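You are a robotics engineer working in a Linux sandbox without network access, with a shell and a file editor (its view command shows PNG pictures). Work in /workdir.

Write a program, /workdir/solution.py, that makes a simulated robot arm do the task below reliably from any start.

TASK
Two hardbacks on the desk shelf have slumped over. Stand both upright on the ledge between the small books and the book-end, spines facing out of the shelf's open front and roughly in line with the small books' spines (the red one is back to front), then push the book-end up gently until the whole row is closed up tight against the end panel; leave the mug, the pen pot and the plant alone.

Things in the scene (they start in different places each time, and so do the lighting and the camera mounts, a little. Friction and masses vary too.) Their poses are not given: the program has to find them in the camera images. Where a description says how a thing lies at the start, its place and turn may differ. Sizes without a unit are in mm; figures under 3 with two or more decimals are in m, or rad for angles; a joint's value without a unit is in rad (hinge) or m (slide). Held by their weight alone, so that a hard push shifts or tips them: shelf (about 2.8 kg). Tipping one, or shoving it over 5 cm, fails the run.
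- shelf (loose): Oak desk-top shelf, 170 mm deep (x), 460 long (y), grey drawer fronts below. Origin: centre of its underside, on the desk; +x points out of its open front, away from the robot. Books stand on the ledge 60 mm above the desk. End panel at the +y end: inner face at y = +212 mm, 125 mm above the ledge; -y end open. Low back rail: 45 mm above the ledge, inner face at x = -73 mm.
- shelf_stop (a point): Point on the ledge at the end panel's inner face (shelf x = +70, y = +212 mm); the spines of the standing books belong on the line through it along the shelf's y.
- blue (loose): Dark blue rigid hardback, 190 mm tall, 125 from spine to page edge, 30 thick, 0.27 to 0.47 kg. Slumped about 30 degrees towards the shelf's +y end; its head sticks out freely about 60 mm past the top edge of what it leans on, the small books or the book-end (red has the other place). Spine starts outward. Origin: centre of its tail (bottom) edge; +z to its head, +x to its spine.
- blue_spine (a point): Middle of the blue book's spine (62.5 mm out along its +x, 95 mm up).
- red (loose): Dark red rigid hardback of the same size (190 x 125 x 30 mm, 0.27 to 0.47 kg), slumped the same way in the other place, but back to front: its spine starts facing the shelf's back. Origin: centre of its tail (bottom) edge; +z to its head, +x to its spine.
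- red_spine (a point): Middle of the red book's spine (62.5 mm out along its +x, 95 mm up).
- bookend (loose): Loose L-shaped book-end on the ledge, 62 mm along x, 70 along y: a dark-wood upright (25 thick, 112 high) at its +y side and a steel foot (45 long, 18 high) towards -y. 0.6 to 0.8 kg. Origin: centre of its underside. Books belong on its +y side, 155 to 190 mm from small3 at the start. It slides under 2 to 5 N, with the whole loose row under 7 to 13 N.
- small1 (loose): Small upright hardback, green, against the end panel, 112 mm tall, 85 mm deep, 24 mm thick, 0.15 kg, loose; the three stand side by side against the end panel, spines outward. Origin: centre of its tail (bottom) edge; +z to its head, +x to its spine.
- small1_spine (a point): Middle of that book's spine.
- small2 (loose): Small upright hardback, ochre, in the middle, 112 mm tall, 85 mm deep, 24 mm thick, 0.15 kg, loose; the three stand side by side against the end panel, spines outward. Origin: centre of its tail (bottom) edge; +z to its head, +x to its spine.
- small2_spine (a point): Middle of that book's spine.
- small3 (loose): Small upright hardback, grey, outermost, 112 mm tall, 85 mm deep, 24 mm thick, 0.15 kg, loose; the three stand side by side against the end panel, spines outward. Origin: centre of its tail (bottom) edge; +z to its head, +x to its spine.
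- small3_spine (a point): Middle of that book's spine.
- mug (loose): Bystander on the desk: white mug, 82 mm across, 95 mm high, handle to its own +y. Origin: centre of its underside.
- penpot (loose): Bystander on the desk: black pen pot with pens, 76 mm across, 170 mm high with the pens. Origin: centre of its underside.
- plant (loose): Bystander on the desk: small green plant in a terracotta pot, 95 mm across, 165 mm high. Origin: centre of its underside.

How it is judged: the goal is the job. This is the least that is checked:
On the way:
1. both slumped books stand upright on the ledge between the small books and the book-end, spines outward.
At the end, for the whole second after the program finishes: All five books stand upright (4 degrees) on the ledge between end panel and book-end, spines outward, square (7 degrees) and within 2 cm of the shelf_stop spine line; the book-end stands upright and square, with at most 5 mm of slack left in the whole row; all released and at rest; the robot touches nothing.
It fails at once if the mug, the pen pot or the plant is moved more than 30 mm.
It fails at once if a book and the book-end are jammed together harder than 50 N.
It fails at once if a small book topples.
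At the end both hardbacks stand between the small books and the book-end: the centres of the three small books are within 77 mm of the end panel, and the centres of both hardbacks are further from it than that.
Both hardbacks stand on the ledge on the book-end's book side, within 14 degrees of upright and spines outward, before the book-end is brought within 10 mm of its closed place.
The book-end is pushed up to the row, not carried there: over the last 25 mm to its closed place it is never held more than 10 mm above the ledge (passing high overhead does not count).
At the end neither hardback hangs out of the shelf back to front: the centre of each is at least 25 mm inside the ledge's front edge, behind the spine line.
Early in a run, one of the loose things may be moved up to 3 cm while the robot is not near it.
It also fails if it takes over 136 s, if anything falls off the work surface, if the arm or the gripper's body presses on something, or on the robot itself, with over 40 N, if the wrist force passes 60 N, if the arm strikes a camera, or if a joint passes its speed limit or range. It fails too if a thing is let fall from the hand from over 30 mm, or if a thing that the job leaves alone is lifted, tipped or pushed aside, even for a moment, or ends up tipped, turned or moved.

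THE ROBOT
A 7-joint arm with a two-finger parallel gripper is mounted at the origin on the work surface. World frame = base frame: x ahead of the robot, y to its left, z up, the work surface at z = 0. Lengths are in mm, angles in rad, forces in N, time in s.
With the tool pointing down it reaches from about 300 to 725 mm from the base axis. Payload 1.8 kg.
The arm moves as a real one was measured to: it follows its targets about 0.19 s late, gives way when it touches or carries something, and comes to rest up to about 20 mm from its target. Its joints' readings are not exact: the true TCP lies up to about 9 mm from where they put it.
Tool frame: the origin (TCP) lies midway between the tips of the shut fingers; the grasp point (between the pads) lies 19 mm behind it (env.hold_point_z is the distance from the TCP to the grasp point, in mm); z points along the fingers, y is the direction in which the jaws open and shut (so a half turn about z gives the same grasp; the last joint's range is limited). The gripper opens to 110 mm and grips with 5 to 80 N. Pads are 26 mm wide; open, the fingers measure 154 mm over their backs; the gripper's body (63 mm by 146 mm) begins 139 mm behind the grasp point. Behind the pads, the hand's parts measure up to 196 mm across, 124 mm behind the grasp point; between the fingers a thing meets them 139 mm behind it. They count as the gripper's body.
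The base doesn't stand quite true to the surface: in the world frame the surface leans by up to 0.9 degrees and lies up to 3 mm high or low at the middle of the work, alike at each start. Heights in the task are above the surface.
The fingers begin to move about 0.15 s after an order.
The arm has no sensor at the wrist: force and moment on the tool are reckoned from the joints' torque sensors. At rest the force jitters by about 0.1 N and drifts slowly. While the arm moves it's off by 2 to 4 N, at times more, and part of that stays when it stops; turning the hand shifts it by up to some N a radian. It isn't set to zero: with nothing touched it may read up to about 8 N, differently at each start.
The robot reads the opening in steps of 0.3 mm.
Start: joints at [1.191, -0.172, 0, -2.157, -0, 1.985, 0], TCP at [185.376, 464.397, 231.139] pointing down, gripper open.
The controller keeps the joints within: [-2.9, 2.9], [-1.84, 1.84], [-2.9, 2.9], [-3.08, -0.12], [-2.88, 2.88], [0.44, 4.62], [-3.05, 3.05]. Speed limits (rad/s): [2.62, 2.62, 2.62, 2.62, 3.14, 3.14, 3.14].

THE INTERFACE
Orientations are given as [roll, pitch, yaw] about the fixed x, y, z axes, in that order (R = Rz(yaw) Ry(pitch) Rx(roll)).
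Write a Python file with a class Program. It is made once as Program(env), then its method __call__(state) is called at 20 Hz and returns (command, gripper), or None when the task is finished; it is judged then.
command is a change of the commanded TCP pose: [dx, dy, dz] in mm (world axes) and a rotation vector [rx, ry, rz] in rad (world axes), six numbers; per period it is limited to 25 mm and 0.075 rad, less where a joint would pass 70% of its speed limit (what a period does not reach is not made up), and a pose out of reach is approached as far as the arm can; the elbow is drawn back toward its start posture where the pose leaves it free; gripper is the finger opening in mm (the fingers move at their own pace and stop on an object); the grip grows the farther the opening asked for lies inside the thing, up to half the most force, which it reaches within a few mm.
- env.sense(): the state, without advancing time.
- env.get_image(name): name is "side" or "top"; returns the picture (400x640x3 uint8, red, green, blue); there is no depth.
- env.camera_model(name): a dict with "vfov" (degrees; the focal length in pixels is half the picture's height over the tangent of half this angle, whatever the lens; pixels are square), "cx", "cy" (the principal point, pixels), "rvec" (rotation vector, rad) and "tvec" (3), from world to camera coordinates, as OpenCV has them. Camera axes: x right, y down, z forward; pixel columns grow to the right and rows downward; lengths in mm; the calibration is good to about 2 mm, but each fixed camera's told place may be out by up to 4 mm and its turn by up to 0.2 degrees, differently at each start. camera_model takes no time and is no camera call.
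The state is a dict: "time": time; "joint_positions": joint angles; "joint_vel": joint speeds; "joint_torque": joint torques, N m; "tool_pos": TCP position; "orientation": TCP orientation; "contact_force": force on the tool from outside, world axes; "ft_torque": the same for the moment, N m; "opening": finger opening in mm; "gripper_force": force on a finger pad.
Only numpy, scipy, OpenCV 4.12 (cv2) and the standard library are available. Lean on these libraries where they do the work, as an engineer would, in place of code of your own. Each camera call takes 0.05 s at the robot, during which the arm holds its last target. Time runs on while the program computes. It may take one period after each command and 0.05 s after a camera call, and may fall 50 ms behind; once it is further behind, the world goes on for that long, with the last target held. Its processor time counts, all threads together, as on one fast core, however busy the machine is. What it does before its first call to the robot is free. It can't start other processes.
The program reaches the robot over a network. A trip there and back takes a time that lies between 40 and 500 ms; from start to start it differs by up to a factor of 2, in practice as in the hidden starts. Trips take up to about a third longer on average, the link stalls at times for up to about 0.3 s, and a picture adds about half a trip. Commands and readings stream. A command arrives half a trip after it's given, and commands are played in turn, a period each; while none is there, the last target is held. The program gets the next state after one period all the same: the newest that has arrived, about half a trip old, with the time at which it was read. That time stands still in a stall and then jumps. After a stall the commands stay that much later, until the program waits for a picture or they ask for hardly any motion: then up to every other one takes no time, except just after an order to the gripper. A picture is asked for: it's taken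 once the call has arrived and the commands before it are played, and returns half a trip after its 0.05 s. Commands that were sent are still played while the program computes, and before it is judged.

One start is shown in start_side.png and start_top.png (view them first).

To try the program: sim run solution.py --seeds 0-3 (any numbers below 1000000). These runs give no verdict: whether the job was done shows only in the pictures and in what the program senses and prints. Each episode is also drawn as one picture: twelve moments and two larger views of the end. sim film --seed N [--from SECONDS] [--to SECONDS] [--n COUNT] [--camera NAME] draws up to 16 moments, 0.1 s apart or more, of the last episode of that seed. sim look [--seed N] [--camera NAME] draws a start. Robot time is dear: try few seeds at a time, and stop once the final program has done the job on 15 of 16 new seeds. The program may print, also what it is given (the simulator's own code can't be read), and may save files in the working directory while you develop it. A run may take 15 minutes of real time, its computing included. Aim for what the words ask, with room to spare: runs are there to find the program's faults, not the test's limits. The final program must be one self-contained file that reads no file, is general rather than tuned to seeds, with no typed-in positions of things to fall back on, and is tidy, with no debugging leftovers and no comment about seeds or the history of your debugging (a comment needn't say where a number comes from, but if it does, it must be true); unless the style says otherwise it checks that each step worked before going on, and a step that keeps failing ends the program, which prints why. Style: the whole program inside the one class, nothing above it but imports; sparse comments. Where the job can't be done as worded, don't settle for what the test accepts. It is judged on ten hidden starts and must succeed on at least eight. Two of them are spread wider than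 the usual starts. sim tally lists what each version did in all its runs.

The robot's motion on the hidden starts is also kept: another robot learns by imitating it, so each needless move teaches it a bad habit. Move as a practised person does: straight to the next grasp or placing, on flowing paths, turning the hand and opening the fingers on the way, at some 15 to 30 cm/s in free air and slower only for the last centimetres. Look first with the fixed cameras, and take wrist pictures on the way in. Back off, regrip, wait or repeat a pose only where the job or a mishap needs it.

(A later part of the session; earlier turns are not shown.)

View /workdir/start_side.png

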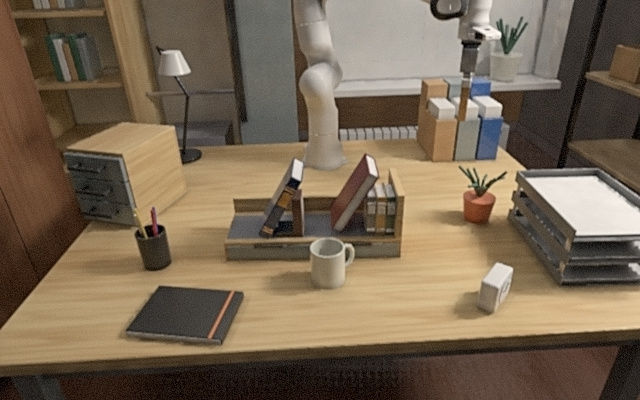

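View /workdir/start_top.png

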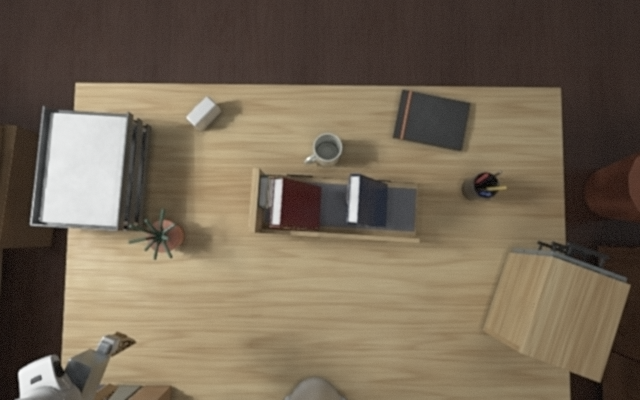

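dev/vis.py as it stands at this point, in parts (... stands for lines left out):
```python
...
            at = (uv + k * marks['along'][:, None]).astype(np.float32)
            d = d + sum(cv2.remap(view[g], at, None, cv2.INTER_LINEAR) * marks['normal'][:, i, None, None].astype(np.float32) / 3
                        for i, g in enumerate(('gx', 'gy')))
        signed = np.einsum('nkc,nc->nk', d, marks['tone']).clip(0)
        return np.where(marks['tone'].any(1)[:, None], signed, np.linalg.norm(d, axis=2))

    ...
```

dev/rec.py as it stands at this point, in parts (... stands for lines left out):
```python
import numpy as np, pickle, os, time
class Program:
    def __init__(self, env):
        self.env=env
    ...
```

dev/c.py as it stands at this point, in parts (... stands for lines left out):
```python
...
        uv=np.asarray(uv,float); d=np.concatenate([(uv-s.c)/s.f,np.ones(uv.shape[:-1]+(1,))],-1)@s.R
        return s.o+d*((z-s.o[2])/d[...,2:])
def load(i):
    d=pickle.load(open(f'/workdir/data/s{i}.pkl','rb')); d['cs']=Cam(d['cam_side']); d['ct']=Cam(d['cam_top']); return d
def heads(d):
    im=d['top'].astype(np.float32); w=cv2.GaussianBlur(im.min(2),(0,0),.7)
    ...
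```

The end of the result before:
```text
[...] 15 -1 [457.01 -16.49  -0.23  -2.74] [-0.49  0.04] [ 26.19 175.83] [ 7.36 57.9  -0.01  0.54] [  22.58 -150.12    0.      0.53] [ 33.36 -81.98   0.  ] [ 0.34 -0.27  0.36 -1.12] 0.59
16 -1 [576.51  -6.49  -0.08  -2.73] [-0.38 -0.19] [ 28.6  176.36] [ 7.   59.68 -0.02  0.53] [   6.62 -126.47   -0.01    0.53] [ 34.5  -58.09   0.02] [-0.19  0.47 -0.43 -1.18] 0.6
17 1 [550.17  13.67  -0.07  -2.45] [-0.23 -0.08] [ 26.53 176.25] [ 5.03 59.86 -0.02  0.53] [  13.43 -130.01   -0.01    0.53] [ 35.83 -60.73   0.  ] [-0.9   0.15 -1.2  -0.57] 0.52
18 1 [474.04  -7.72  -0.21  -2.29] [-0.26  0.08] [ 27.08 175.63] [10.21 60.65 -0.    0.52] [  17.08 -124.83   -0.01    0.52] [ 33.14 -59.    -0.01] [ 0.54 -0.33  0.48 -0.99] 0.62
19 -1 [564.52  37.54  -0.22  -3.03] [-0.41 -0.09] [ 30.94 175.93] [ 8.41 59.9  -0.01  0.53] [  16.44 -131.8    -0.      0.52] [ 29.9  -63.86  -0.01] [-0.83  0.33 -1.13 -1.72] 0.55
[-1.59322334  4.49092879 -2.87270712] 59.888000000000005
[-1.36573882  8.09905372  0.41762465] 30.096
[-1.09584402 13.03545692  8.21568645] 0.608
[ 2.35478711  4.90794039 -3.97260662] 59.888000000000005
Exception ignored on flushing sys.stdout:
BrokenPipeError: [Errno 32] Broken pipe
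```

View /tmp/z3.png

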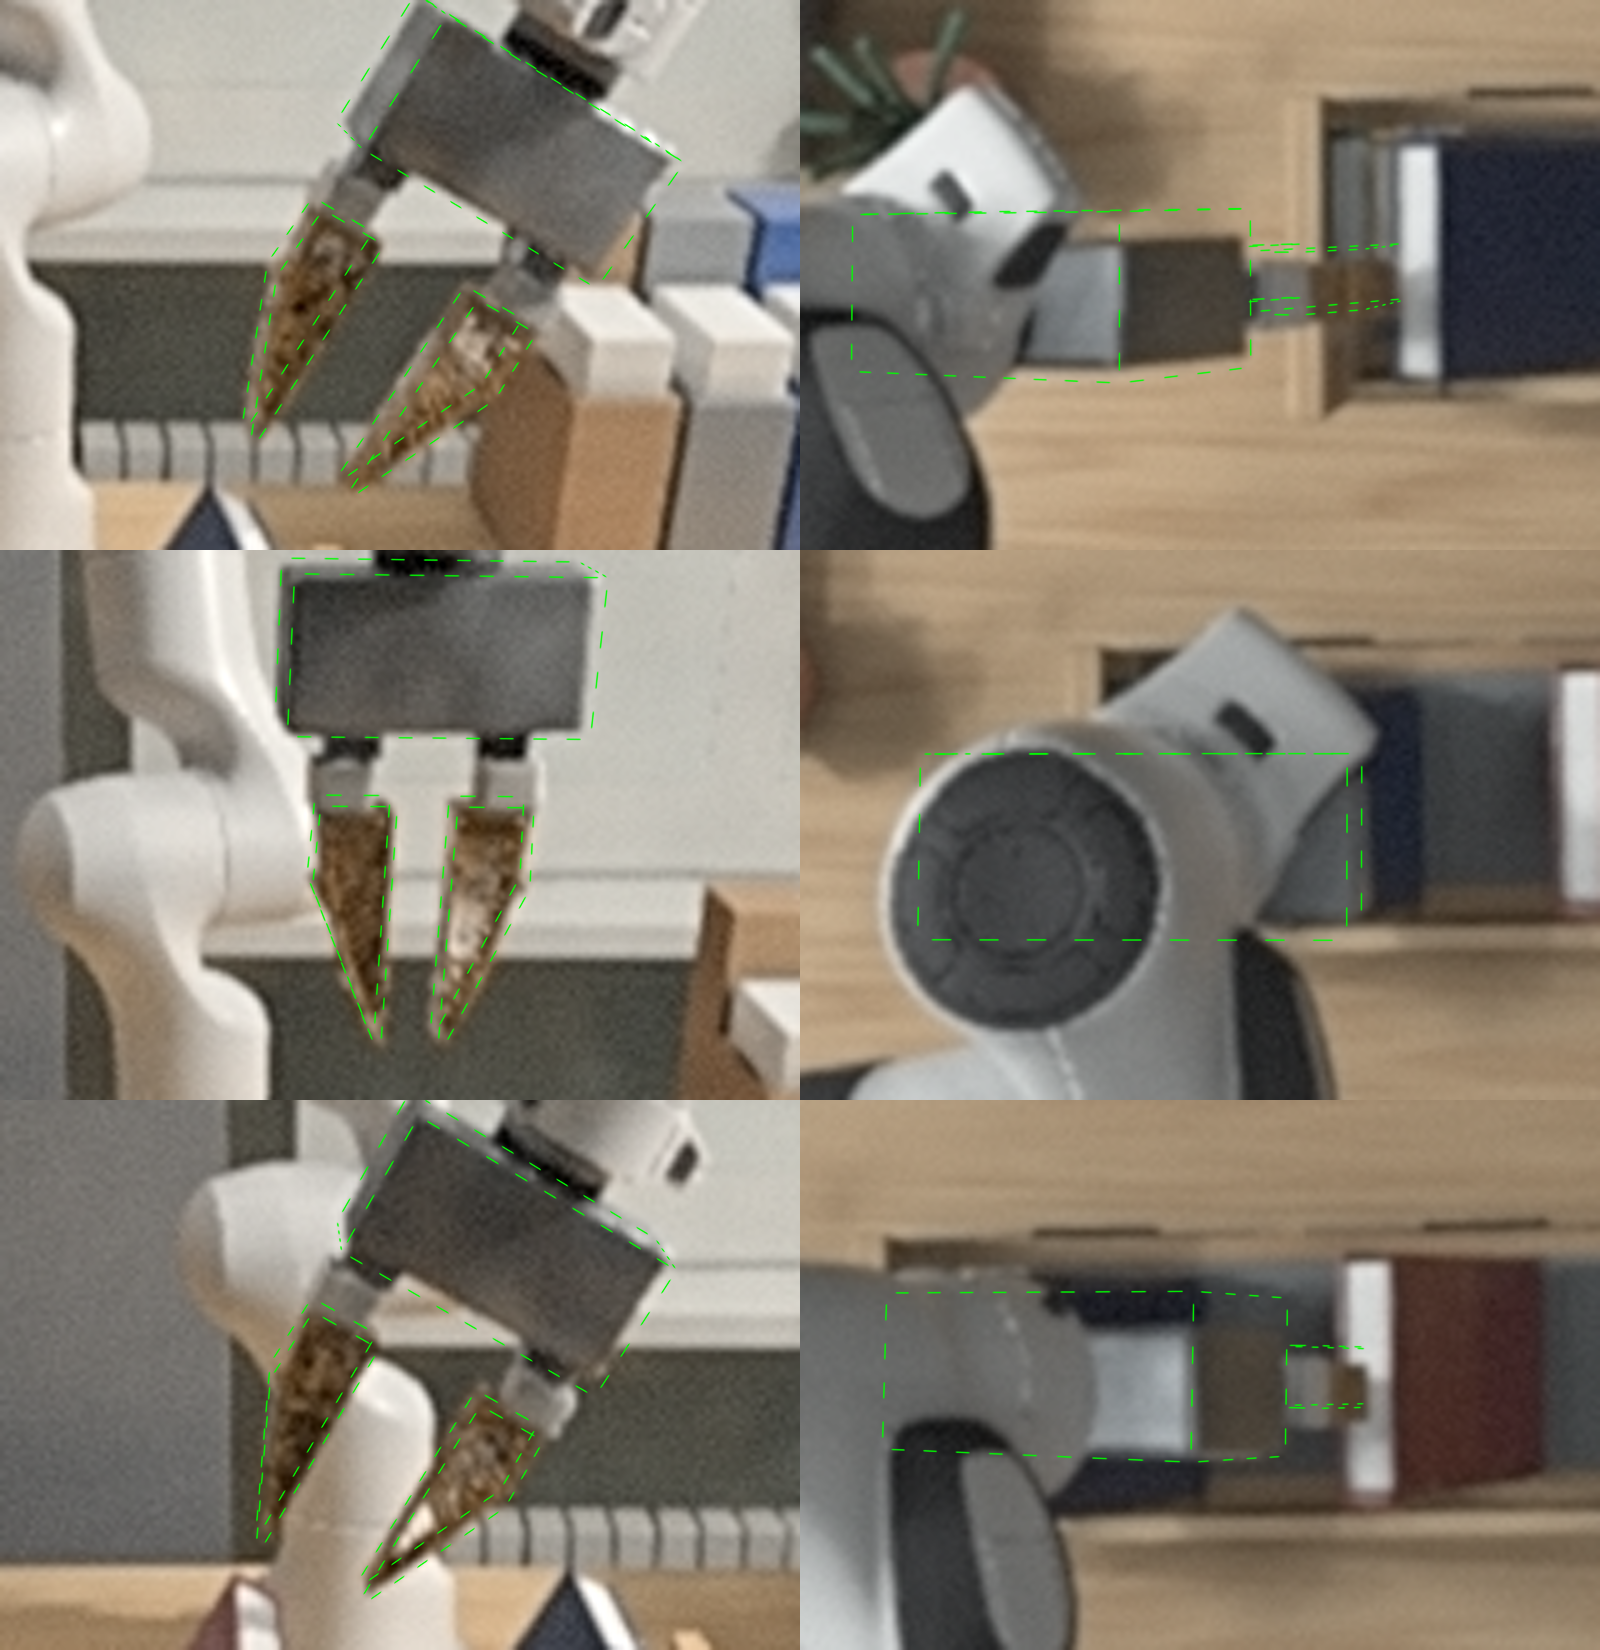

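```bash
cd /workdir; cat > solution.py <<'E'
import itertools

import cv2
import numpy as np
from scipy.spatial.transform import Rotation


class Program:
    """Stands two slumped hardbacks up on the shelf and closes the row with the book-end.

    A wire model of the scene and the hand is fitted to the edges in the fixed cameras' pictures.
    'near' is the hardback on the small books, 'far' the one on the book-end.
    A goal is [x, y, z, yaw, lean, spin, pitch, opening]. Lengths in mm, angles in rad.
    """

    class Failure(Exception):
        pass

    DT = 0.05
    LEDGE, SMALL_FACE, BOOK_X = 60.0, 140.0, 7.5
    HEIGHT, THICK, GRIP_DEPTH = 190.0, 30.0, 32.0
    NEAR_GAP, FAR_GAP = 8.0, 30.0
    JAW_OPEN, JAW_SHUT, JAW_LOOSE, JAW_PUSH = 58.0, 20.0, 40.0, 40.0
    FAST, BRISK, SLOW, TURN_RATE = 260.0, 150.0, 60.0, 1.35
    PUSH_LEAN, PUSH_HEIGHT, PUSH_LIMIT = -0.2, 33.0, 22.0

    # Fitted parameters. Shelf: x, y, yaw, z, two tilts. Things on the ledge: x, y, yaw, lean in the
    # shelf's frame. Hand: shift and turn from where the joints put it. Cameras: shift in pixels.
    SLOTS = dict(shelf=slice(0, 6), small=slice(6, 10), near=slice(10, 14), far=slice(14, 18),
                 bookend=slice(18, 22), hand=slice(22, 28), side=slice(28, 30), top=slice(30, 32))
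    THINGS = ('shelf', 'small', 'near', 'far', 'bookend')
    # How an edge's inner side differs from its outer side, as weights on red, green and blue.
    ANY, PALE, DARK, GREY = (0, 0, 0), (.5, .6, .7), (-.6, -.6, -.5), (-2.5, 0, 2.5)
    # The arm's links (modified Denavit-Hartenberg a, d, alpha), and the TCP beyond the last one.
    LINKS = ((0, 333, 0), (0, 0, -1), (0, 316, 1), (82.5, 0, 1), (-82.5, 384, -1), (0, 0, 1), (88, 0, 1))
    TOOL, REACH, LAST_JOINT = 348.3, 700.0, 2.88

    def __init__(self, env):
        self.env = env
        self.x = np.zeros(32)
        self.spine = dict(near=1, far=1)
        self.steps = self.job()

    def __call__(self, state):
        self.state = state
        try:
            return next(self.steps, None)
        except self.Failure as why:
            print('Stopped:', why)
            return None

    # ---- scene model

    @staticmethod
    def rot(x=0.0, y=0.0, z=0.0):
        return cv2.Rodrigues(np.array([x, y, z], float))[0]

    def part(self, name):
        return self.x[self.SLOTS[name]]

    def pose(self, name, x, view=None):
        if name == 'hand':
            return self.rot(*x[25:28]) @ view['hand_R'], view['hand_p'] + x[22:25]
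        R, p = self.rot(x[4], x[5]) @ self.rot(z=x[2]), x[[0, 1, 3]]
        if name == 'shelf':
            return R, p
        u, v, yaw, lean = x[self.SLOTS[name]]
        return R @ self.rot(z=yaw) @ self.rot(-lean), p + R @ [u, v, self.LEDGE + self.THICK / 2 * abs(np.sin(lean))]

    def patch(self, lo, hi, tone, sides=range(4)):
        a, b = [i for i in range(3) if lo[i] != hi[i]]
        c = np.array([lo, lo, hi, hi], float)
        c[1, a], c[3, a] = hi[a], lo[a]
        return [(c[i], c[(i + 1) % 4], c.mean(0), tone) for i in sides]

    def prism(self, x0, x1, outline):
        """Bounding planes and edges of a convex (y, z) outline drawn out along x."""
        o = np.array(outline, float)
        n = (np.roll(o, -1, 0) - o)[:, ::-1] * [1, -1]
        n *= np.sign(((o - o.mean(0)) * n).sum(1, keepdims=True)) / np.linalg.norm(n, axis=1, keepdims=True)
        planes = np.vstack([np.c_[np.zeros(len(o)), n, (n * o).sum(1)], [-1, 0, 0, -x0], [1, 0, 0, x1]])
        a, b = (np.c_[np.full(len(o), x), o] for x in (x0, x1))
        pairs = [*zip(a, np.roll(a, 1, 0)), *zip(b, np.roll(b, 1, 0)), *zip(a, b)]
        return planes, [(p, q, p, self.ANY) for p, q in pairs]

    def box(self, lo, hi):
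        return self.prism(lo[0], hi[0], [(lo[1], lo[2]), (hi[1], lo[2]), (hi[1], hi[2]), (lo[1], hi[2])])

    def shape(self, name, opening):
        """A body's solids, and its edges cut into short pieces: middle, span, inner point, tone."""
        edges = []
        if name == 'shelf':
            solids = [(self.box((-85, -230, 0), (85, 230, 60))[0], []), self.box((-85, 212, 60), (85, 230, 185)),
                      self.box((-85, -230, 60), (-73, 212, 105))]
            edges += self.patch((-55, -225, 60), (68, 212, 60), self.GREY)
            for y in (-115, 115):
                edges += self.patch((85, y - 108, 6), (85, y + 108, 50), self.GREY)
                edges += self.patch((86, y - 37, 42), (86, y + 37, 52), self.DARK)
        elif name == 'small':
            solids = [self.box((-42.5, -36, 0), (42.5, 36, 112))]
        elif name == 'bookend':
            solids = [self.box((-31, 10, 0), (31, 35, 112)), self.box((-31, -35, 0), (31, 10, 18))]
        elif name == 'hand':
            finger = np.array([(0, 0), (3, 0), (40, -82), (37, -118), (0, -118)]) + [opening / 2, 0]
            solids = [self.box((-25, -73, -230), (25, 73, -158))] + [self.prism(-13, 13, finger * [s, 1]) for s in (-1, 1)]
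        else:
            s = self.spine[name]
            solids = [self.box((-62.5, -15, 0), (62.5, 15, 190))]
            edges += self.patch((-60 * s, -12, 190), (57 * s, 12, 190), self.PALE)
            edges += self.patch((-62.5 * s, -12, 3), (-62.5 * s, 12, 187), self.PALE, (1, 3))
        pieces = []
        for a, b, inner, tone in edges + [e for _, wires in solids for e in wires]:
            n = max(1, round(np.linalg.norm(b - a) / 16))
            pieces.append(np.c_[np.linspace(a, b, 2 * n + 1)[1::2], np.tile(np.r_[(b - a) / n, inner, tone], (n, 1))])
        return [planes for planes, _ in solids], np.vstack(pieces)

    def frames(self, joints):
        T, out = np.eye(4), []
        for (a, d, sa), q in zip(self.LINKS, joints):
            ca, c, s = 1 - abs(sa), np.cos(q), np.sin(q)
            T = T @ [[c, -s, 0, a], [s * ca, c * ca, -sa, -d * sa], [s * sa, c * sa, ca, d * ca], [0, 0, 0, 1]]
            out.append(T)
        return np.array(out)

    # ---- vision

    def picture(self, name):
        image, model, state = self.env.get_image(name), self.env.camera_model(name), self.env.sense()
        self.state = state
        R, t = self.rot(*model['rvec']), np.asarray(model['tvec'], float)
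        fine = cv2.GaussianBlur(image.astype(np.float32), (0, 0), 0.6)
        level = 32 * (cv2.blur(fine, (9, 9)) + 30)
        F = self.frames(state['joint_positions'])[:, :3]
        arm = [F[1, :, 3], F[3, :, 3], F[4, :, 3], F[6, :, 3], F[6, :, 3] + 70 * F[6, :, 2]]
        return dict(name=name, image=image, R=R, t=t, eye=-R.T @ t, centre=np.array([model['cx'], model['cy']]),
                    f=image.shape[0] / 2 / np.tan(np.radians(model['vfov']) / 2),
                    gx=cv2.Scharr(fine, -1, 1, 0) / level, gy=cv2.Scharr(fine, -1, 0, 1) / level,
                    hand_p=np.array(state['tool_pos']), hand_R=Rotation.from_euler('xyz', state['orientation']).as_matrix(),
                    opening=state['opening'], shapes={},
                    arm=np.vstack([np.linspace(a, b, 6) for a, b in zip(arm, arm[1:])]))

    def project(self, view, points, x):
        q = points @ view['R'].T + view['t']
        return q[..., :2] / q[..., 2:] * view['f'] + view['centre'] + x[self.SLOTS[view['name']]]

    def marks(self, view, names, free=()):
        """The visible edge pieces of some bodies, and how they move in the picture with the free parameters."""
        poses = {n: self.pose(n, self.x, view) for n in self.THINGS + ('hand',)}
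        shapes = view['shapes']
        shapes.update({n: self.shape(n, view['opening']) for n in poses if n not in shapes})
        rows = np.vstack([shapes[n][1] for n in names])
        body = np.concatenate([[n] * len(shapes[n][1]) for n in names])

        def in_world(local, x):
            return np.vstack([local[body == n] @ R.T + p for n in names for R, p in [self.pose(n, x, view)]])

        point = in_world(rows[:, :3], self.x)
        uv = self.project(view, point, self.x)
        along = self.project(view, in_world(rows[:, :3] + rows[:, 3:6], self.x), self.x) - uv
        length = np.linalg.norm(along, axis=1)
        normal = along[:, ::-1] * [1, -1] / (length[:, None] + 1e-9)
        inward = ((self.project(view, in_world(rows[:, 6:9], self.x), self.x) - uv) * normal).sum(1)
        normal *= np.where(inward < 0, -1, 1)[:, None]
        keep = (length > 1.5) & ((abs(inward) > 1.2) | ~rows[:, 9:].any(1))
        keep &= ((uv > 2) & (uv < np.subtract(view['image'].shape[1::-1], 3))).all(1)
        ray = view['eye'] - point
        ray /= np.linalg.norm(ray, axis=1, keepdims=True)
        for n, (R, p) in poses.items():
            for planes in shapes[n][0]:
                facing = planes[:, :3] @ R.T
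                rate = facing @ ray.T + 1e-12
                t = (planes[:, 3:] - 0.15 - facing @ (point - p).T) / rate
                keep &= np.where(rate < 0, t, 0).max(0) >= np.where(rate > 0, t, np.inf).min(0)
        to_arm = view['arm'][:, None] - point
        ahead = (to_arm * ray).sum(2)
        keep &= ~((ahead > 30) & ((to_arm ** 2).sum(2) - ahead ** 2 < 62 ** 2)).any(0)
        rows, body, uv = rows[keep], body[keep], uv[keep]
        moved = [self.x + 1e-4 * np.eye(len(self.x))[i] for i in free]
        J = np.array([self.project(view, in_world(rows[:, :3], x), x) - uv for x in moved]).reshape(len(free), len(uv), 2) * 1e4
        return dict(uv=uv, J=J.transpose(1, 0, 2), tone=rows[:, 9:], normal=normal[keep], along=along[keep],
                    weight=np.minimum(length[keep] / 5, 1))

    @staticmethod
    def contrast(view, marks, shifts, spread=(-1 / 3, 0, 1 / 3)):
        """Edge strength across each mark at each of its shifts."""
        uv, n = marks['uv'][:, None] + shifts, marks['normal'].astype(np.float32)[:, :, None, None]
        if not len(uv):
            return np.zeros(uv.shape[:2])
        d = 0
        for k in spread:
            at = (uv + k * marks['along'][:, None]).astype(np.float32)
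            d = d + sum(cv2.remap(view[g], at, None, cv2.INTER_LINEAR) * n[:, i] for i, g in enumerate(('gx', 'gy')))
        signed = (d @ marks['tone'].astype(np.float32)[:, :, None])[..., 0].clip(0)
        return np.where(marks['tone'].any(1)[:, None], signed, np.sqrt(np.einsum('nkc,nkc->nk', d, d))) / len(spread)

    def peaks(self, view, marks):
        offsets = np.arange(-5, 5.01, 0.5)
        s = self.contrast(view, marks, offsets[:, None] * marks['normal'][:, None])
        a, b, c = s[:, :-2], s[:, 1:-1], s[:, 2:]
        return offsets[1:-1] + 0.25 * (a - c) / np.minimum(a - 2 * b + c, -1e-9), b * (b >= a) * (b > c)

    def sweep(self, views, names, name, *ranges):
        """Tries a grid of changes, (extent, step) for each of one part's parameters, and keeps the best."""
        grid = np.array(list(itertools.product(*(np.arange(-(e // s), e // s + 1) * s for e, s in ranges))))
        free = self.SLOTS[name].start + np.arange(len(ranges))
        score = np.zeros(len(grid))
        for view in views:
            m = self.marks(view, names, free)
            s = self.contrast(view, m, grid @ m['J'], (0,))
            score += m['weight'] @ (s / (s + 0.1))
        score *= 1 - 0.04 * np.linalg.norm(grid / [max(e, s) for e, s in ranges], axis=1)
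        self.x[free] += grid[score.argmax()]

    def refine(self, views, names, prior=None, **sigmas):
        """Robust least squares on the distances to the nearest edges; sigmas give each free part's prior."""
        prior, sigma = self.x.copy() if prior is None else prior, np.zeros(len(self.x))
        for name, values in sigmas.items():
            sigma[self.SLOTS[name]] = values
        free = np.flatnonzero(sigma)
        for widths in ((2.5, 2, 1.5, 1.2), (1.2, 1, 0.8, 0.8, 0.8)):
            start, sets = self.x[free], []
            for view in views:
                m = self.marks(view, names, free)
                sets.append((np.einsum('nkc,nc->nk', m['J'], m['normal']), m['weight'], *self.peaks(view, m)))
            for width in widths:
                H, g = np.diag(sigma[free] ** -2), (prior - self.x)[free] / sigma[free] ** 2
                for J, weight, at, peak in sets:
                    r = at - (J @ (self.x[free] - start))[:, None]
                    best = np.arange(len(r)), (peak * np.exp(-0.5 * (r / width) ** 2)).argmax(1)
                    r, peak = r[best], peak[best]
                    w = weight * peak ** 2 / (peak ** 2 + 0.08 ** 2) / (1 + (r / width) ** 2) ** 2
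                    H += J.T @ (J * w[:, None])
                    g += J.T @ (w * r)
                self.x[free] += np.linalg.solve(H, g)

    def support(self, views, name):
        """The share of a body's visible edges that the pictures bear out."""
        found = total = 1e-9
        for view in views:
            m = self.marks(view, [name])
            at, peak = self.peaks(view, m)
            found += m['weight'] @ ((abs(at) < 0.9) & (peak > 0.06)).any(1)
            total += m['weight'].sum() + 1
        return found / total

    def find_heads(self, view):
        """Yaw and places of the two white page heads, each with its dark cover beside it, seen from above."""
        white = np.log(view['image'].min(2).astype(np.float32) + 20)
        u, v = np.meshgrid(np.arange(-300, 301, 4.0), np.arange(-520, 521, 4.0), indexing='ij')
        grid, best = np.dstack([u, v, np.zeros_like(u)]), (-np.inf,)
        for yaw in np.radians(np.arange(-39, 40, 3)):
            points = grid @ self.rot(z=yaw).T + [540, 0, 232]
            flat = cv2.remap(white, self.project(view, points, self.x).astype(np.float32), None, cv2.INTER_LINEAR,
                             borderMode=cv2.BORDER_REPLICATE)
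            head = (cv2.blur(flat, (3, 27)) - 0.7 * np.roll(cv2.blur(flat, (9, 25)), 8, 1)
                    - 0.3 * np.roll(cv2.blur(flat, (3, 27)), -5, 1))
            other = np.roll(cv2.dilate(head, np.ones((27, 29), np.uint8)), 48, 1)
            pair = np.minimum(head, other) + 0.25 * (head + other)
            pair[:13], pair[:, :62] = 0, 0
            i, j = np.unravel_index(pair.argmax(), pair.shape)
            if pair[i, j] > max(best[0], 0):
                window = np.s_[i - 13:i + 14, j - 62:j - 33]
                best = pair[i, j], yaw, points[i, j], points[window].reshape(-1, 3)[head[window].argmax()]
        if best[0] < 0.5:
            raise self.Failure('the two slumped hardbacks are not to be seen')
        return best[1:]

    def survey(self):
        """Finds everything from scratch."""
        views = side, top = self.picture('side'), self.picture('top')
        self.x[:] = 0
        yaw, *heads = self.find_heads(top)
        R, slump = self.rot(z=yaw), np.radians(30)
        covers = [cv2.getRectSubPix(top['image'], (7, 7), tuple(self.project(top, h + R @ [0, -55, -65], self.x))).mean((0, 1))
                  for h in heads]
        redness = [(c[0] - c[2]) / c.sum() for c in covers]
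        self.spine = dict(near=-1, far=1) if redness[0] > redness[1] else dict(near=1, far=-1)
        self.part('shelf')[:3] = *(heads[0] - R @ [self.BOOK_X, 157, 0])[:2], yaw
        self.part('small')[:2] = 27.5, 176

        def seat_books():
            for name, head in zip(('near', 'far'), heads):
                u, v, _ = (head - [*self.x[:2], 0]) @ self.rot(z=self.x[2])
                self.part(name)[:] = u, v - self.HEIGHT * np.sin(slump), 0, slump
            self.part('bookend')[:2] = 30, self.part('far')[1] + 68

        seat_books()
        self.sweep([top], ['shelf'], 'shelf', (30, 2), (18, 3), (0.021, 0.02))
        seat_books()
        self.sweep([side], ['shelf', 'near', 'far'], 'side', (7, 1), (7, 1))
        prior = self.x.copy()
        prior[28:] = 0
        loose = dict(shelf=(30, 30, .1, 3, .008, .008), near=(20, 20, .05, .1), far=(20, 20, .05, .1), side=1.3, top=1.3)
        self.refine(views, ['shelf', 'near', 'far'], prior, **loose)
        self.sweep(views, ['bookend'], 'bookend', (24, 3), (30, 1.5))
        prior[18:22] = self.part('bookend')
        self.refine(views, self.THINGS, prior, small=(4, 2, 0, 0), bookend=(10, 10, .05, 0), **loose)
        return views

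    def look(self, *cameras):
        """Follows whatever has moved, and measures where the hand really is."""
        views = [self.picture(name) for name in cameras]
        self.sweep(views, ['shelf', 'small'], 'shelf', (36, 3), (36, 3))
        self.refine(views, ['shelf', 'small'], shelf=(5, 5, .03, 0, 0, 0))
        for name in ('near', 'far', 'bookend'):
            self.sweep(views, [name], name, (33, 3), (34, 2))
        prior = self.x.copy()
        if len(views) > 1:
            self.sweep(views, ['hand'], 'hand', (15, 3), (18, 3), (15, 3))
            prior[22:25] = self.x[22:25]
        self.refine(views, self.THINGS + ('hand',), prior, shelf=(2, 2, .01, 0, 0, 0), near=(8, 8, .04, .1), far=(8, 8, .04, .1),
                    bookend=(8, 8, .04, 0), hand=(5 if len(views) > 1 else 1, 5, 5, .006, .006, .006))
        return views

    # ---- motion

    def attitude(self, goal):
        yaw, lean, spin, pitch = goal[3:7]
        return self.rot(z=yaw) @ self.rot(-lean) @ self.rot(z=spin) @ self.rot(y=pitch) @ self.rot(np.pi)

    def at(self, x, y, z, lean, spin, pitch, jaw, yaw=0.0):
        """A goal given in the shelf's frame, with z above the ledge."""
        R, p = self.pose('shelf', self.x)
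        return np.array([*(p + R @ [x, y, z + self.LEDGE]), self.x[2] + yaw, lean, spin, pitch, jaw])

    def tool(self):
        """Where the TCP really is, in the shelf's frame, with z above the ledge."""
        R, p = self.pose('shelf', self.x)
        return (self.state['tool_pos'] + self.x[22:25] - p) @ R - [0, 0, self.LEDGE]

    def stretch(self, goal):
        """Distance from the shoulder to the wrist."""
        z = self.attitude(goal)[:, 2]
        v = goal[:3] - self.TOOL * z - [0, 0, self.LINKS[0][1]]
        return np.hypot(v @ z, np.linalg.norm(np.cross(v, z)) - self.LINKS[6][0])

    def last_joint(self, goal):
        """The last joint's angle at a goal, with the elbow upright."""
        unspun = goal.copy()
        unspun[5:7] = 0, goal[6] * np.cos(goal[5])
        R, azimuth, used = self.attitude(unspun), np.arctan2(goal[1], goal[0]), [0, 1, 3, 4, 5, 6]
        q = np.array([azimuth, 0, 0, -1.9, 0, 1.9, azimuth - goal[3]])
        for _ in range(10):
            F = self.frames(q)[:, :3]
            p = F[6, :, 3] + self.TOOL * F[6, :, 2]
            J = np.c_[np.cross(F[:, :, 2], p - F[:, :, 3]), F[:, :, 2]].T
            q[used] += np.linalg.solve(J[:, used], np.r_[goal[:3] - p, cv2.Rodrigues(R @ F[6, :, :3].T)[0].ravel()]).clip(-.3, .3)
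        return q[6] - goal[5]

    def within_reach(self, goal):
        """Draws a goal in free air towards the base until the arm can reach it."""
        goal = goal.copy()
        while self.stretch(goal) > self.REACH:
            goal[:3] -= 4 * self.pose('shelf', self.x)[0][:, 0]
        return goal

    def begin(self, trip):
        s = self.state
        yaw = self.x[2]
        self.goal = np.array([*s['tool_pos'], yaw, 0, s['orientation'][2] - yaw, 0, s['opening']])
        self.sent = np.array(s['tool_pos']), Rotation.from_matrix(self.attitude(self.goal))
        self.delay, self.clock = 1.15 * trip + 0.25, s['time']
        self.history = [(self.clock, *self.sent)]
        self.sag, self.trim = np.zeros(6), np.zeros(6)

    def commanded(self, time):
        before = max([0] + [i for i, h in enumerate(self.history) if h[0] <= time])
        return self.history[before][1:]

    def observe(self, hold=None):
        """Learns how far the arm hangs off its commands, but not along its travel, where lag would pass for sag."""
        s, arm = self.state, np.array([1, 1, 1, 200, 200, 200])
        (p0, R0), (p, R), (p1, R1) = (self.commanded(s['time'] - self.delay + dt) for dt in (-0.25, 0, 0.25))
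        error = np.r_[s['tool_pos'] - p, (Rotation.from_euler('xyz', s['orientation']) * R.inv()).as_rotvec()]
        news = (error - self.sag) * arm
        speed = np.r_[p1 - p0, (R1 * R0.inv()).as_rotvec()] * arm / 0.5
        news -= speed * (news @ speed) / (speed @ speed + 10 ** 2)
        if hold is not None:
            news[:3] -= hold * (news[:3] @ hold)
        self.sag += 0.08 / (1 + speed @ speed / 100 ** 2) * news / arm
        self.sag = self.sag.clip(-25 / arm, 25 / arm)

    def step(self, goal, learn=True, hold=None):
        self.clock = max(self.clock + self.DT, self.state['time'])
        if learn:
            self.observe(hold)
        self.trim += 0.25 * (self.sag + self.part('hand') - self.trim)
        p, R = goal[:3] - self.trim[:3], Rotation.from_matrix(self.rot(*-self.trim[3:]) @ self.attitude(goal))
        move, turn = p - self.sent[0], (R * self.sent[1].inv()).as_rotvec()
        move, turn = move / max(1, np.linalg.norm(move) / 24), turn / max(1, np.linalg.norm(turn) / 0.074)
        self.goal, self.sent = goal, (self.sent[0] + move, Rotation.from_rotvec(turn) * self.sent[1])
        self.history = self.history[-60:] + [(self.clock, *self.sent)]
        return np.r_[move, turn], float(goal[7])

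    def path(self, *stops):
        """One flowing path through (goal, speed) stops, a goal for each period."""
        goals, times = [self.goal] + [goal for goal, _ in stops], [0.0]
        for a, (b, speed) in zip(goals, stops):
            turn = np.hypot(b[3] + b[5] - a[3] - a[5], np.hypot(b[4] - a[4], b[6] - a[6]) * 1.8)
            times.append(times[-1] + max(np.linalg.norm(b[:3] - a[:3]) / speed, turn / self.TURN_RATE, self.DT))
        window = np.hanning(11)[1:-1]
        t = np.arange(1 - len(window), times[-1] / self.DT + len(window)) * self.DT
        return np.array([np.convolve(np.interp(t, times, c), window / window.sum(), 'valid') for c in np.array(goals).T]).T[1:]

    def travel(self, *stops, hold=None):
        for goal in self.path(*stops):
            yield self.step(goal, hold=hold)

    def work_jaws(self, opening, done):
        goal = np.r_[self.goal[:7], opening]
        for _ in range(50):
            yield self.step(goal, learn=False)
            if done(self.state):
                return True
        return False

    # ---- the job

    def on_book(self, name, depth, spin, pitch, jaw):
        """The goal with the fingertips some depth past the middle of a book's head."""
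        u, v, yaw, lean = self.part(name)
        tip = self.rot(z=yaw) @ self.rot(-lean) @ [0, 0, self.HEIGHT - depth] + [u, v, self.THICK / 2 * abs(np.sin(lean))]
        return self.at(*tip, lean, spin, pitch, jaw, yaw)

    def berth(self, name):
        """Where along the shelf a hardback is set down; the second leaves room for a finger."""
        if name == 'near':
            return self.SMALL_FACE - self.NEAR_GAP - self.THICK / 2
        return self.part('near')[1] - self.FAR_GAP - self.THICK

    def choose_grip(self, name):
        """Spin at the pick, spin at the berth and pitch: the least turning that the arm's reach and last joint allow."""
        turns = (0,) if self.spine[name] > 0 else (-np.pi, np.pi)
        options = [(spin, spin + turn, pitch) for spin in (0, np.pi, -np.pi) for turn in turns
                   for pitch in np.radians([0, 6, -6, 12, -12, 18, -18, 24, -24]) if abs(spin + turn) < 4]
        if self.spine[name] < 0:
            options += [(0, 0, pitch) for pitch in np.radians([-12, -18, -24, -30])]
        options.sort(key=lambda o: abs(o[0] - self.goal[5]) + 20 * abs(o[2]) + 100 * (abs(o[1] - o[0]) != abs(turns[0])))
        for pick, put, pitch in options:
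            goals = [self.on_book(name, depth, pick, pitch, 0) for depth in (-40, self.GRIP_DEPTH)]
            goals += [self.at(self.BOOK_X, self.berth(name), self.HEIGHT + 40, 0, put, pitch, 0)]
            if all(self.stretch(g) < self.REACH and abs(self.last_joint(g)) < self.LAST_JOINT for g in goals):
                return pick, put, pitch
        raise self.Failure(f'the {name} hardback is out of reach')

    def approach(self, name, spin, pitch):
        over, ready = (self.on_book(name, depth, spin, pitch, self.JAW_OPEN) for depth in (-65, -40))
        over = self.within_reach(over)
        clear = self.at(0, 0, self.HEIGHT + 22, 0, 0, 0, 0)[2]
        stops = []
        if self.goal[2] < clear and np.linalg.norm(over[:2] - self.goal[:2]) > 300:
            stops.append((self.goal + (over - self.goal) * np.array([.2, .2, 1, .2, .2, .2, .2, 1]), self.FAST))
        elif self.goal[2] < clear:
            stops.append((np.r_[self.goal[:2], clear, self.goal[3:]], self.BRISK))
        yield from self.travel(*stops, (over, self.FAST), (ready, self.BRISK))

    def grasp(self, name, spin, pitch):
        yield from self.travel((self.on_book(name, -15, spin, pitch, self.JAW_OPEN), 100),
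                               (self.on_book(name, self.GRIP_DEPTH, spin, pitch, self.JAW_OPEN), 80))
        yield from self.work_jaws(self.JAW_SHUT, lambda s: s['gripper_force'] > 15 or s['opening'] < self.JAW_SHUT + 2)
        return self.holding()

    def holding(self):
        return abs(self.state['opening'] - self.THICK) < 5 and self.state['gripper_force'] > 5

    def carry(self, name, pick, put, pitch):
        R, p = self.pose('shelf', self.x)
        x, y, z = (self.goal[:3] - p) @ R - [0, 0, self.LEDGE]
        lean, hang, berth = self.goal[4], self.HEIGHT - self.GRIP_DEPTH, self.berth(name)

        def stop(x, y, z, lean, spin, speed):
            return self.within_reach(self.at(x, y, z, lean, spin, pitch, self.JAW_SHUT)), speed

        lift = self.goal + [0, 0, 20, 0, 0, 0, 0, 0]
        stops, high, turn = [(lift, 100)], hang + 138, put - pick
        if name == 'far' and y < self.part('bookend')[1] + 35:
            stops += [stop(x, y - 8, high - 22, 0.6 * lean, pick, self.FAST),
                      stop(x, y, high, 0, pick + 0.08 * turn, self.FAST),
                      stop(self.BOOK_X, berth - 40, high, 0, put, self.FAST),
                      stop(self.BOOK_X, berth - 5, high - 50, 0, put, self.FAST)]
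        elif turn:
            stops += [stop(x, berth - 20, high - 45, 0.3 * lean, pick, self.FAST),
                      stop(x, berth - 25, high, 0, pick + 0.12 * turn, self.FAST),
                      stop(self.BOOK_X, berth - 25, high, 0, put - 0.08 * turn, self.FAST),
                      stop(self.BOOK_X, berth - 18, high - 40, 0, put, self.FAST)]
        stops += [stop(self.BOOK_X, berth - 3, hang + 22, 0, put, self.BRISK), stop(self.BOOK_X, berth, hang + 8, 0, put, 40)]
        yield from self.travel(*stops, stop(self.BOOK_X, berth, hang, 0, put, 20), hold=None)
        if not self.holding():
            raise self.Failure(f'the {name} hardback slipped from the hand')

    def set_down(self, name):
        up = np.array([0, 0, 1.0])
        base = self.state['contact_force'][2]
        for _ in range(60):
            if self.state['contact_force'][2] - base > 5:
                break
            yield self.step(self.goal - [0, 0, 0.5, 0, 0, 0, 0, 0], hold=up)
        else:
            raise self.Failure(f'the {name} hardback does not meet the ledge')
        yield from self.work_jaws(self.JAW_LOOSE, lambda s: s['opening'] > self.JAW_LOOSE - 3)

    def stand_up(self, name):
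        pick, put, pitch = self.choose_grip(name)
        yield from self.approach(name, pick, pitch)
        self.look('top', 'side')
        if not (yield from self.grasp(name, pick, pitch)):
            raise self.Failure('missed')
        yield from self.carry(name, pick, put, pitch)
        yield from self.set_down(name)
        self.part(name)[:] = self.BOOK_X, self.berth(name), 0, 0
        if put != pick:
            self.spine[name] = 1

    def behind_bookend(self, y, z, spin):
        """The goal with the fingertips against the upright's back when the book-end's centre is at y."""
        return self.at(self.part('bookend')[0], y + 10 - 13, z, self.PUSH_LEAN, spin, 0, self.JAW_PUSH)

    def close_row(self):
        spin = np.pi / 2 if self.goal[5] > -1 else -np.pi / 2
        y = self.part('bookend')[1]
        clear = self.goal + [0, 0, self.GRIP_DEPTH + 22, 0, 0, 0, 0, 0]
        over = self.behind_bookend(y - 25, 150, spin)
        yield from self.travel((clear, self.BRISK), (over, self.FAST), (self.behind_bookend(y - 18, 60, spin), self.FAST),
                               (self.behind_bookend(y - 15, self.PUSH_HEIGHT + 3, spin), 80))
        self.look('side')
        closed = self.SMALL_FACE - 2 * self.THICK - 35
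        ahead = self.pose('shelf', self.x)[0][:, 1]
        base = self.state['contact_force'] @ ahead
        yield from self.travel((self.behind_bookend(self.part('bookend')[1], self.PUSH_HEIGHT, spin), 40),
                               (self.behind_bookend(closed - 10, self.PUSH_HEIGHT, spin), 55),
                               (self.behind_bookend(closed, self.PUSH_HEIGHT, spin), 20), hold=ahead)
        for _ in range(80):
            if base - self.state['contact_force'] @ ahead > 16:
                break
            yield self.step(self.goal + np.r_[0.5 * ahead, np.zeros(5)], hold=ahead)
        yield from self.travel((self.behind_bookend(closed - 20, self.PUSH_HEIGHT + 5, spin), 100),
                               (self.behind_bookend(closed - 45, 140, spin), self.BRISK), hold=ahead)
        self.part('bookend')[1] = closed
        self.part('near')[1], self.part('far')[1] = self.SMALL_FACE - 15, self.SMALL_FACE - 45
        self.look('side')

    def job(self):
        start = self.state['time']
        self.survey()
        self.begin((self.state['time'] - start - 0.1) / 2.5)
        yield from self.stand_up('near')
        yield from self.stand_up('far')
        yield from self.close_row()
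E
cat > dev/mk.py <<'E'
# builds dev/logged.py: the solution plus a recorder
s=open('/workdir/solution.py').read().replace('class Program:','class Base:')
s+='''

import pickle, time, sys
class Rec:
    def __init__(s,env): s.e=env; s.pics=[]
    def get_image(s,n):
        im=s.e.get_image(n); s.pics.append(dict(name=n,image=im,model=s.e.camera_model(n),state=s.e.sense())); return im
    def camera_model(s,n): return s.e.camera_model(n)
    def sense(s): return s.pics[-1]['state']
class Program(Base):
    def __init__(self,env):
        super().__init__(Rec(env)); self.log=[]; self.looks=[]; np.set_printoptions(precision=1,suppress=True,linewidth=200)
    def note(self,f,*a,**k):
        n=len(self.env.pics); x0=self.x.copy(); t=time.process_time(); v=f(*a,**k); t=time.process_time()-t
        self.looks.append(dict(pics=self.env.pics[n:],x0=x0,x=self.x.copy(),spine=dict(self.spine),a=a,k=k))
        x=self.x.copy(); x[[2,4,5,8,9,12,13,16,17,20,21,25,26,27]]*=57.3
        print('t%.1f cpu%.2f'%(self.state['time'],t),'sh',x[:3],'sm',x[6:8],'N',x[10:14],'F',x[14:18],'E',x[18:21],'H',x[22:28])
        return v
    def look(self,*a,**k): return self.note(super().look,*a,**k)
    def survey(self): return self.note(super().survey)
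    def choose_grip(self,n):
        r=super().choose_grip(n); print(n,self.spine[n],np.degrees(r)); return r
    def __call__(self,s):
        r=super().__call__(s)
        if r is None:
            pickle.dump((self.log,self.looks),open('/workdir/data/run_%d.pkl'%int(time.time()*100),'wb'))
        else:
            g=self.steps; names=[]
            while g is not None and hasattr(g,'gi_code'): names.append(g.gi_code.co_name); g=g.gi_yieldfrom
            self.log.append(dict(s=self.state,goal=self.goal.copy(),sent=self.sent[0].copy(),sentR=self.sent[1].as_matrix(),sag=self.sag.copy(),x=self.x.copy(),ph='/'.join(names[-2:]),clock=self.clock,delay=self.delay))
        return r
'''
open('/workdir/dev/logged.py','w').write(s)
E
cat > dev/go.sh <<'E'
cd /workdir; python3 dev/mk.py
for s in "$@"; do sim run dev/logged.py --seeds $s | grep -v '^1 run'; mv data/run_*.pkl data/r$s.pkl; done
E
cat > dev/off.py <<'E'
import sys,time,pickle,cv2,numpy as np
sys.path.insert(0,'/workdir')
from solution import Program
np.set_printoptions(precision=1,suppress=True,linewidth=220)
class Env:
    def __init__(s,pics): s.p=list(pics)
    def get_image(s,n):
        s.c=next(p for p in s.p if p['name']==n); return s.c['image']
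    def camera_model(s,n): return s.c['model']
    def sense(s): return s.c['state']
def start(i):
    d=pickle.load(open(f'/workdir/data/s{i}.pkl','rb')); return [dict(name=n,image=d[n],model=d['cam_'+n],state=d['s0']) for n in('side','top')]
def show(P):
    x=P.x.copy(); x[[2,4,5,8,9,12,13,16,17,20,21,25,26,27]]*=57.3
    return ' '.join(map(str,('sh',x[:4],'sm',x[6:8],'N',x[10:14],'F',x[14:18],'E',x[18:21],'H',x[22:28])))
def draw(P,view,Z=3,w=130,h=100,z=190):
    u,v=P.project(view,np.r_[P.x[:2],z]+[0,40,0],P.x).astype(int); v=max(v,h); im=cv2.resize(view['image'][v-h:v+h,u-w:u+w,::-1],None,fx=Z,fy=Z,interpolation=cv2.INTER_CUBIC)
    m=P.marks(view,P.THINGS+('hand',))
    for p,a,t in zip(m['uv'],m['along'],m['tone']):
        f=lambda q:tuple((((q-[u-w,v-h]+.5)*Z-.5)*8).astype(int))
        cv2.line(im,f(p-a*.15),f(p+a*.15),(255,0,255) if t.any() else (0,255,0),1,cv2.LINE_AA,3)
    return im
if __name__=='__main__':
    for i in range(20):
        P=Program(Env(start(i))); t=time.process_time(); v=P.survey(); t=time.process_time()-t
        print(i,P.spine['near'],show(P)[:-22],[round(float(P.support(v,n)),2) for n in P.THINGS],round(t,2))
    log,pics=pickle.load(open('/workdir/data/exp3.pkl','rb')); cv=lambda d:[dict(name=n,image=d[n],model=d['cam_'+n],state=d['s_'+n]) for n in('side','top')]
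    P=Program(Env(cv(pics[0]))); P.survey(); R=[]
    for d in (pics[1],pics[4]):
        P.env=Env(cv(d)); t=time.process_time(); v=P.look('top','side'); print(show(P),time.process_time()-t,P.support(v,'hand')); R.append(cv2.hconcat([draw(P,w) for w in v]))
    cv2.imwrite('/tmp/z3.png',cv2.vconcat(R))
E
OMP_NUM_THREADS=1 python3 dev/off.py
```

View /tmp/z3.png

```text
0 -1 sh [514.7  45.3 -14.1  -1.2] sm [ 27.6 175.4] N [17.3 59.4 -0.5 30.4] F [  -2.6 -132.6    0.4   30.4] E [ 15.  -63.7  -1.2] [0.67, 0.52, 0.68, 0.75, 0.71] 0.3
1 -1 sh [559.8 127.6  12.9  -4.2] sm [ 28.3 173.6] N [ 0.2 60.4 -2.1 30.3] F [   7.4 -141.6   -0.7   30.3] E [ 31.8 -73.7   0.2] [0.67, 0.79, 0.64, 0.74, 0.64] 0.28
2 1 sh [553.8 -31.9 -12.   -2.6] sm [ 28.4 175.9] N [ 9.6 59.4 -0.6 30.5] F [   8.4 -139.8   -0.2   30.5] E [ 32.3 -70.3  -0.3] [0.62, 0.68, 0.68, 0.68, 0.67] 0.29
3 1 sh [461.5 -35.3   2.3  -2.4] sm [ 26.5 176. ] N [-0.8 60.7 -1.  29.8] F [   7.3 -131.9   -0.6   30.3] E [ 26.9 -65.7  -0.4] [0.62, 0.56, 0.72, 0.71, 0.65] 0.26
4 -1 sh [517.8  58.5 -12.3  -2.5] sm [ 31.  176.6] N [15.1 59.6 -0.5 30.3] F [  14.3 -125.    -0.1   30. ] E [ 35.8 -56.6  -0.9] [0.67, 0.31, 0.71, 0.82, 0.7] 0.27
5 1 sh [506.3 145.5  -6.3  -2.8] sm [ 24.4 176. ] N [ 1.4 60.   0.6 30.4] F [  11.3 -127.4   -0.9   30. ] E [ 37.1 -59.3  -1.2] [0.71, 0.5, 0.67, 0.71, 0.61] 0.26
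6 1 sh [ 501.3 -136.7   -3.7   -1. ] sm [ 30.5 176.8] N [-0.  60.6 -1.  30.3] F [  18.6 -130.2   -0.2   30.4] E [ 37.  -61.4  -0. ] [0.6, 0.43, 0.67, 0.61, 0.61] 0.25
7 1 sh [491.6  70.5  -7.8  -1.2] sm [ 27.7 176.4] N [13.2 60.1 -0.5 30.1] F [  12.6 -136.8   -0.4   30. ] E [ 28.2 -71.1   1.5] [0.66, 0.61, 0.73, 0.68, 0.68] 0.27
8 -1 sh [492.4  59.7   8.   -1.5] sm [ 28.3 176. ] N [ 4.4 59.4 -0.6 30.3] F [   4.2 -129.5   -0.3   30. ] E [ 19.6 -61.2  -1.2] [0.59, 0.44, 0.67, 0.73, 0.67] 0.27
9 -1 sh [ 490.4 -103.7    7.8   -0.7] sm [ 28.4 176.8] N [ 6.7 59.2 -1.2 30.5] F [  16.8 -125.7   -0.6   30.2] E [ 30.7 -56.8  -1.7] [0.65, 0.61, 0.73, 0.63, 0.54] 0.26
10 -1 sh [485.4  31.1 -10.3  -0.5] sm [ 29.2 176.2] N [ 7.6 59.5 -0.6 30.3] F [  18.7 -130.     0.1   30.3] E [ 35.1 -60.7  -0.4] [0.54, 0.51, 0.62, 0.66, 0.64] 0.26
11 -1 sh [477.7  45.7 -13.5  -2.2] sm [ 24.8 176.5] N [ 4.2 59.3 -0.3 30.3] F [   3.4 -147.    -0.4   30.1] E [ 22.7 -79.   -0.6] [0.61, 0.61, 0.72, 0.72, 0.72] 0.26
12 1 sh [577.  -40.6  -9.3  -0.5] sm [ 25.6 175.6] N [-0.3 60.8 -0.2 29.9] F [  -2.5 -139.8    0.    30.4] E [ 19.5 -71.9   0.1] [0.74, 0.59, 0.7, 0.64, 0.55] 0.28
13 -1 sh [486.1  50.8  -6.9   0. ] sm [ 23.1 176.1] N [ 0.4 58.7 -0.6 30.8] F [   5.4 -129.3   -0.8   29.8] E [ 30.3 -62.6   1.8] [0.67, 0.46, 0.67, 0.7, 0.83] 0.27
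14 1 sh [552.4 -29.3  10.3  -2.6] sm [ 29.9 175.9] N [ 8.  59.  -0.5 30.7] F [   8.8 -141.7   -1.3   30.6] E [ 30.2 -70.8  -1.1] [0.72, 0.44, 0.77, 0.75, 0.63] 0.28
15 -1 sh [457.5 -16.7 -13.   -1.4] sm [ 26.6 175.8] N [ 7.3 58.  -0.4 30.9] F [  22.4 -149.9    0.1   30.2] E [ 33.5 -81.8   0.2] [0.59, 0.66, 0.66, 0.63, 0.73] 0.26
16 -1 sh [576.7  -6.5  -4.5  -1.5] sm [ 28.1 176.4] N [ 6.9 59.7 -0.9 30.6] F [   6.5 -126.3   -0.7   30.1] E [ 35.7 -58.1   1.1] [0.68, 0.7, 0.67, 0.78, 0.82] 0.28
17 1 sh [550.3  13.5  -3.9  -1.2] sm [ 27.2 176.4] N [ 5.3 59.9 -1.1 30.3] F [  13.4 -129.8   -0.8   30.4] E [ 36.2 -60.6  -0.1] [0.66, 0.54, 0.67, 0.65, 0.79] 0.26
18 1 sh [474.4  -7.9 -12.1  -1.1] sm [ 27.3 175.6] N [10.  60.7 -0.  29.8] F [  17.2 -124.7   -0.5   29.7] E [ 33.4 -58.9  -0.4] [0.66, 0.67, 0.71, 0.61, 0.75] 0.27
19 -1 sh [564.8  37.4 -12.6  -2. ] sm [ 30.4 175.7] N [ 8.4 59.8 -0.8 30.3] F [  16.5 -131.8   -0.2   30.1] E [ 29.5 -63.9  -0.5] [0.69, 0.47, 0.59, 0.74, 0.7] 0.27
sh [461.6 -35.3   2.4  -2.4] sm [ 26.5 176. ] N [-1.1 60.7 -1.4 30. ] F [   6.8 -132.    -0.8   30.3] E [ 26.1 -66.   -0.5] H [-6.2  6.1 -2.4 -0.1  0.2  0. ] 0.1424727990000001 0.6153350161079427
sh [461.5 -36.    2.4  -2.4] sm [ 26.5 176. ] N [-1.3 61.9 -1.6 30.1] F [   7.1 -131.1   -0.8   30.3] E [ 26.9 -64.9  -1.2] H [-4.5  6.7 -1.3 -0.1  0.3 -0. ] 0.18967478600000032 0.5561763297998112
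```

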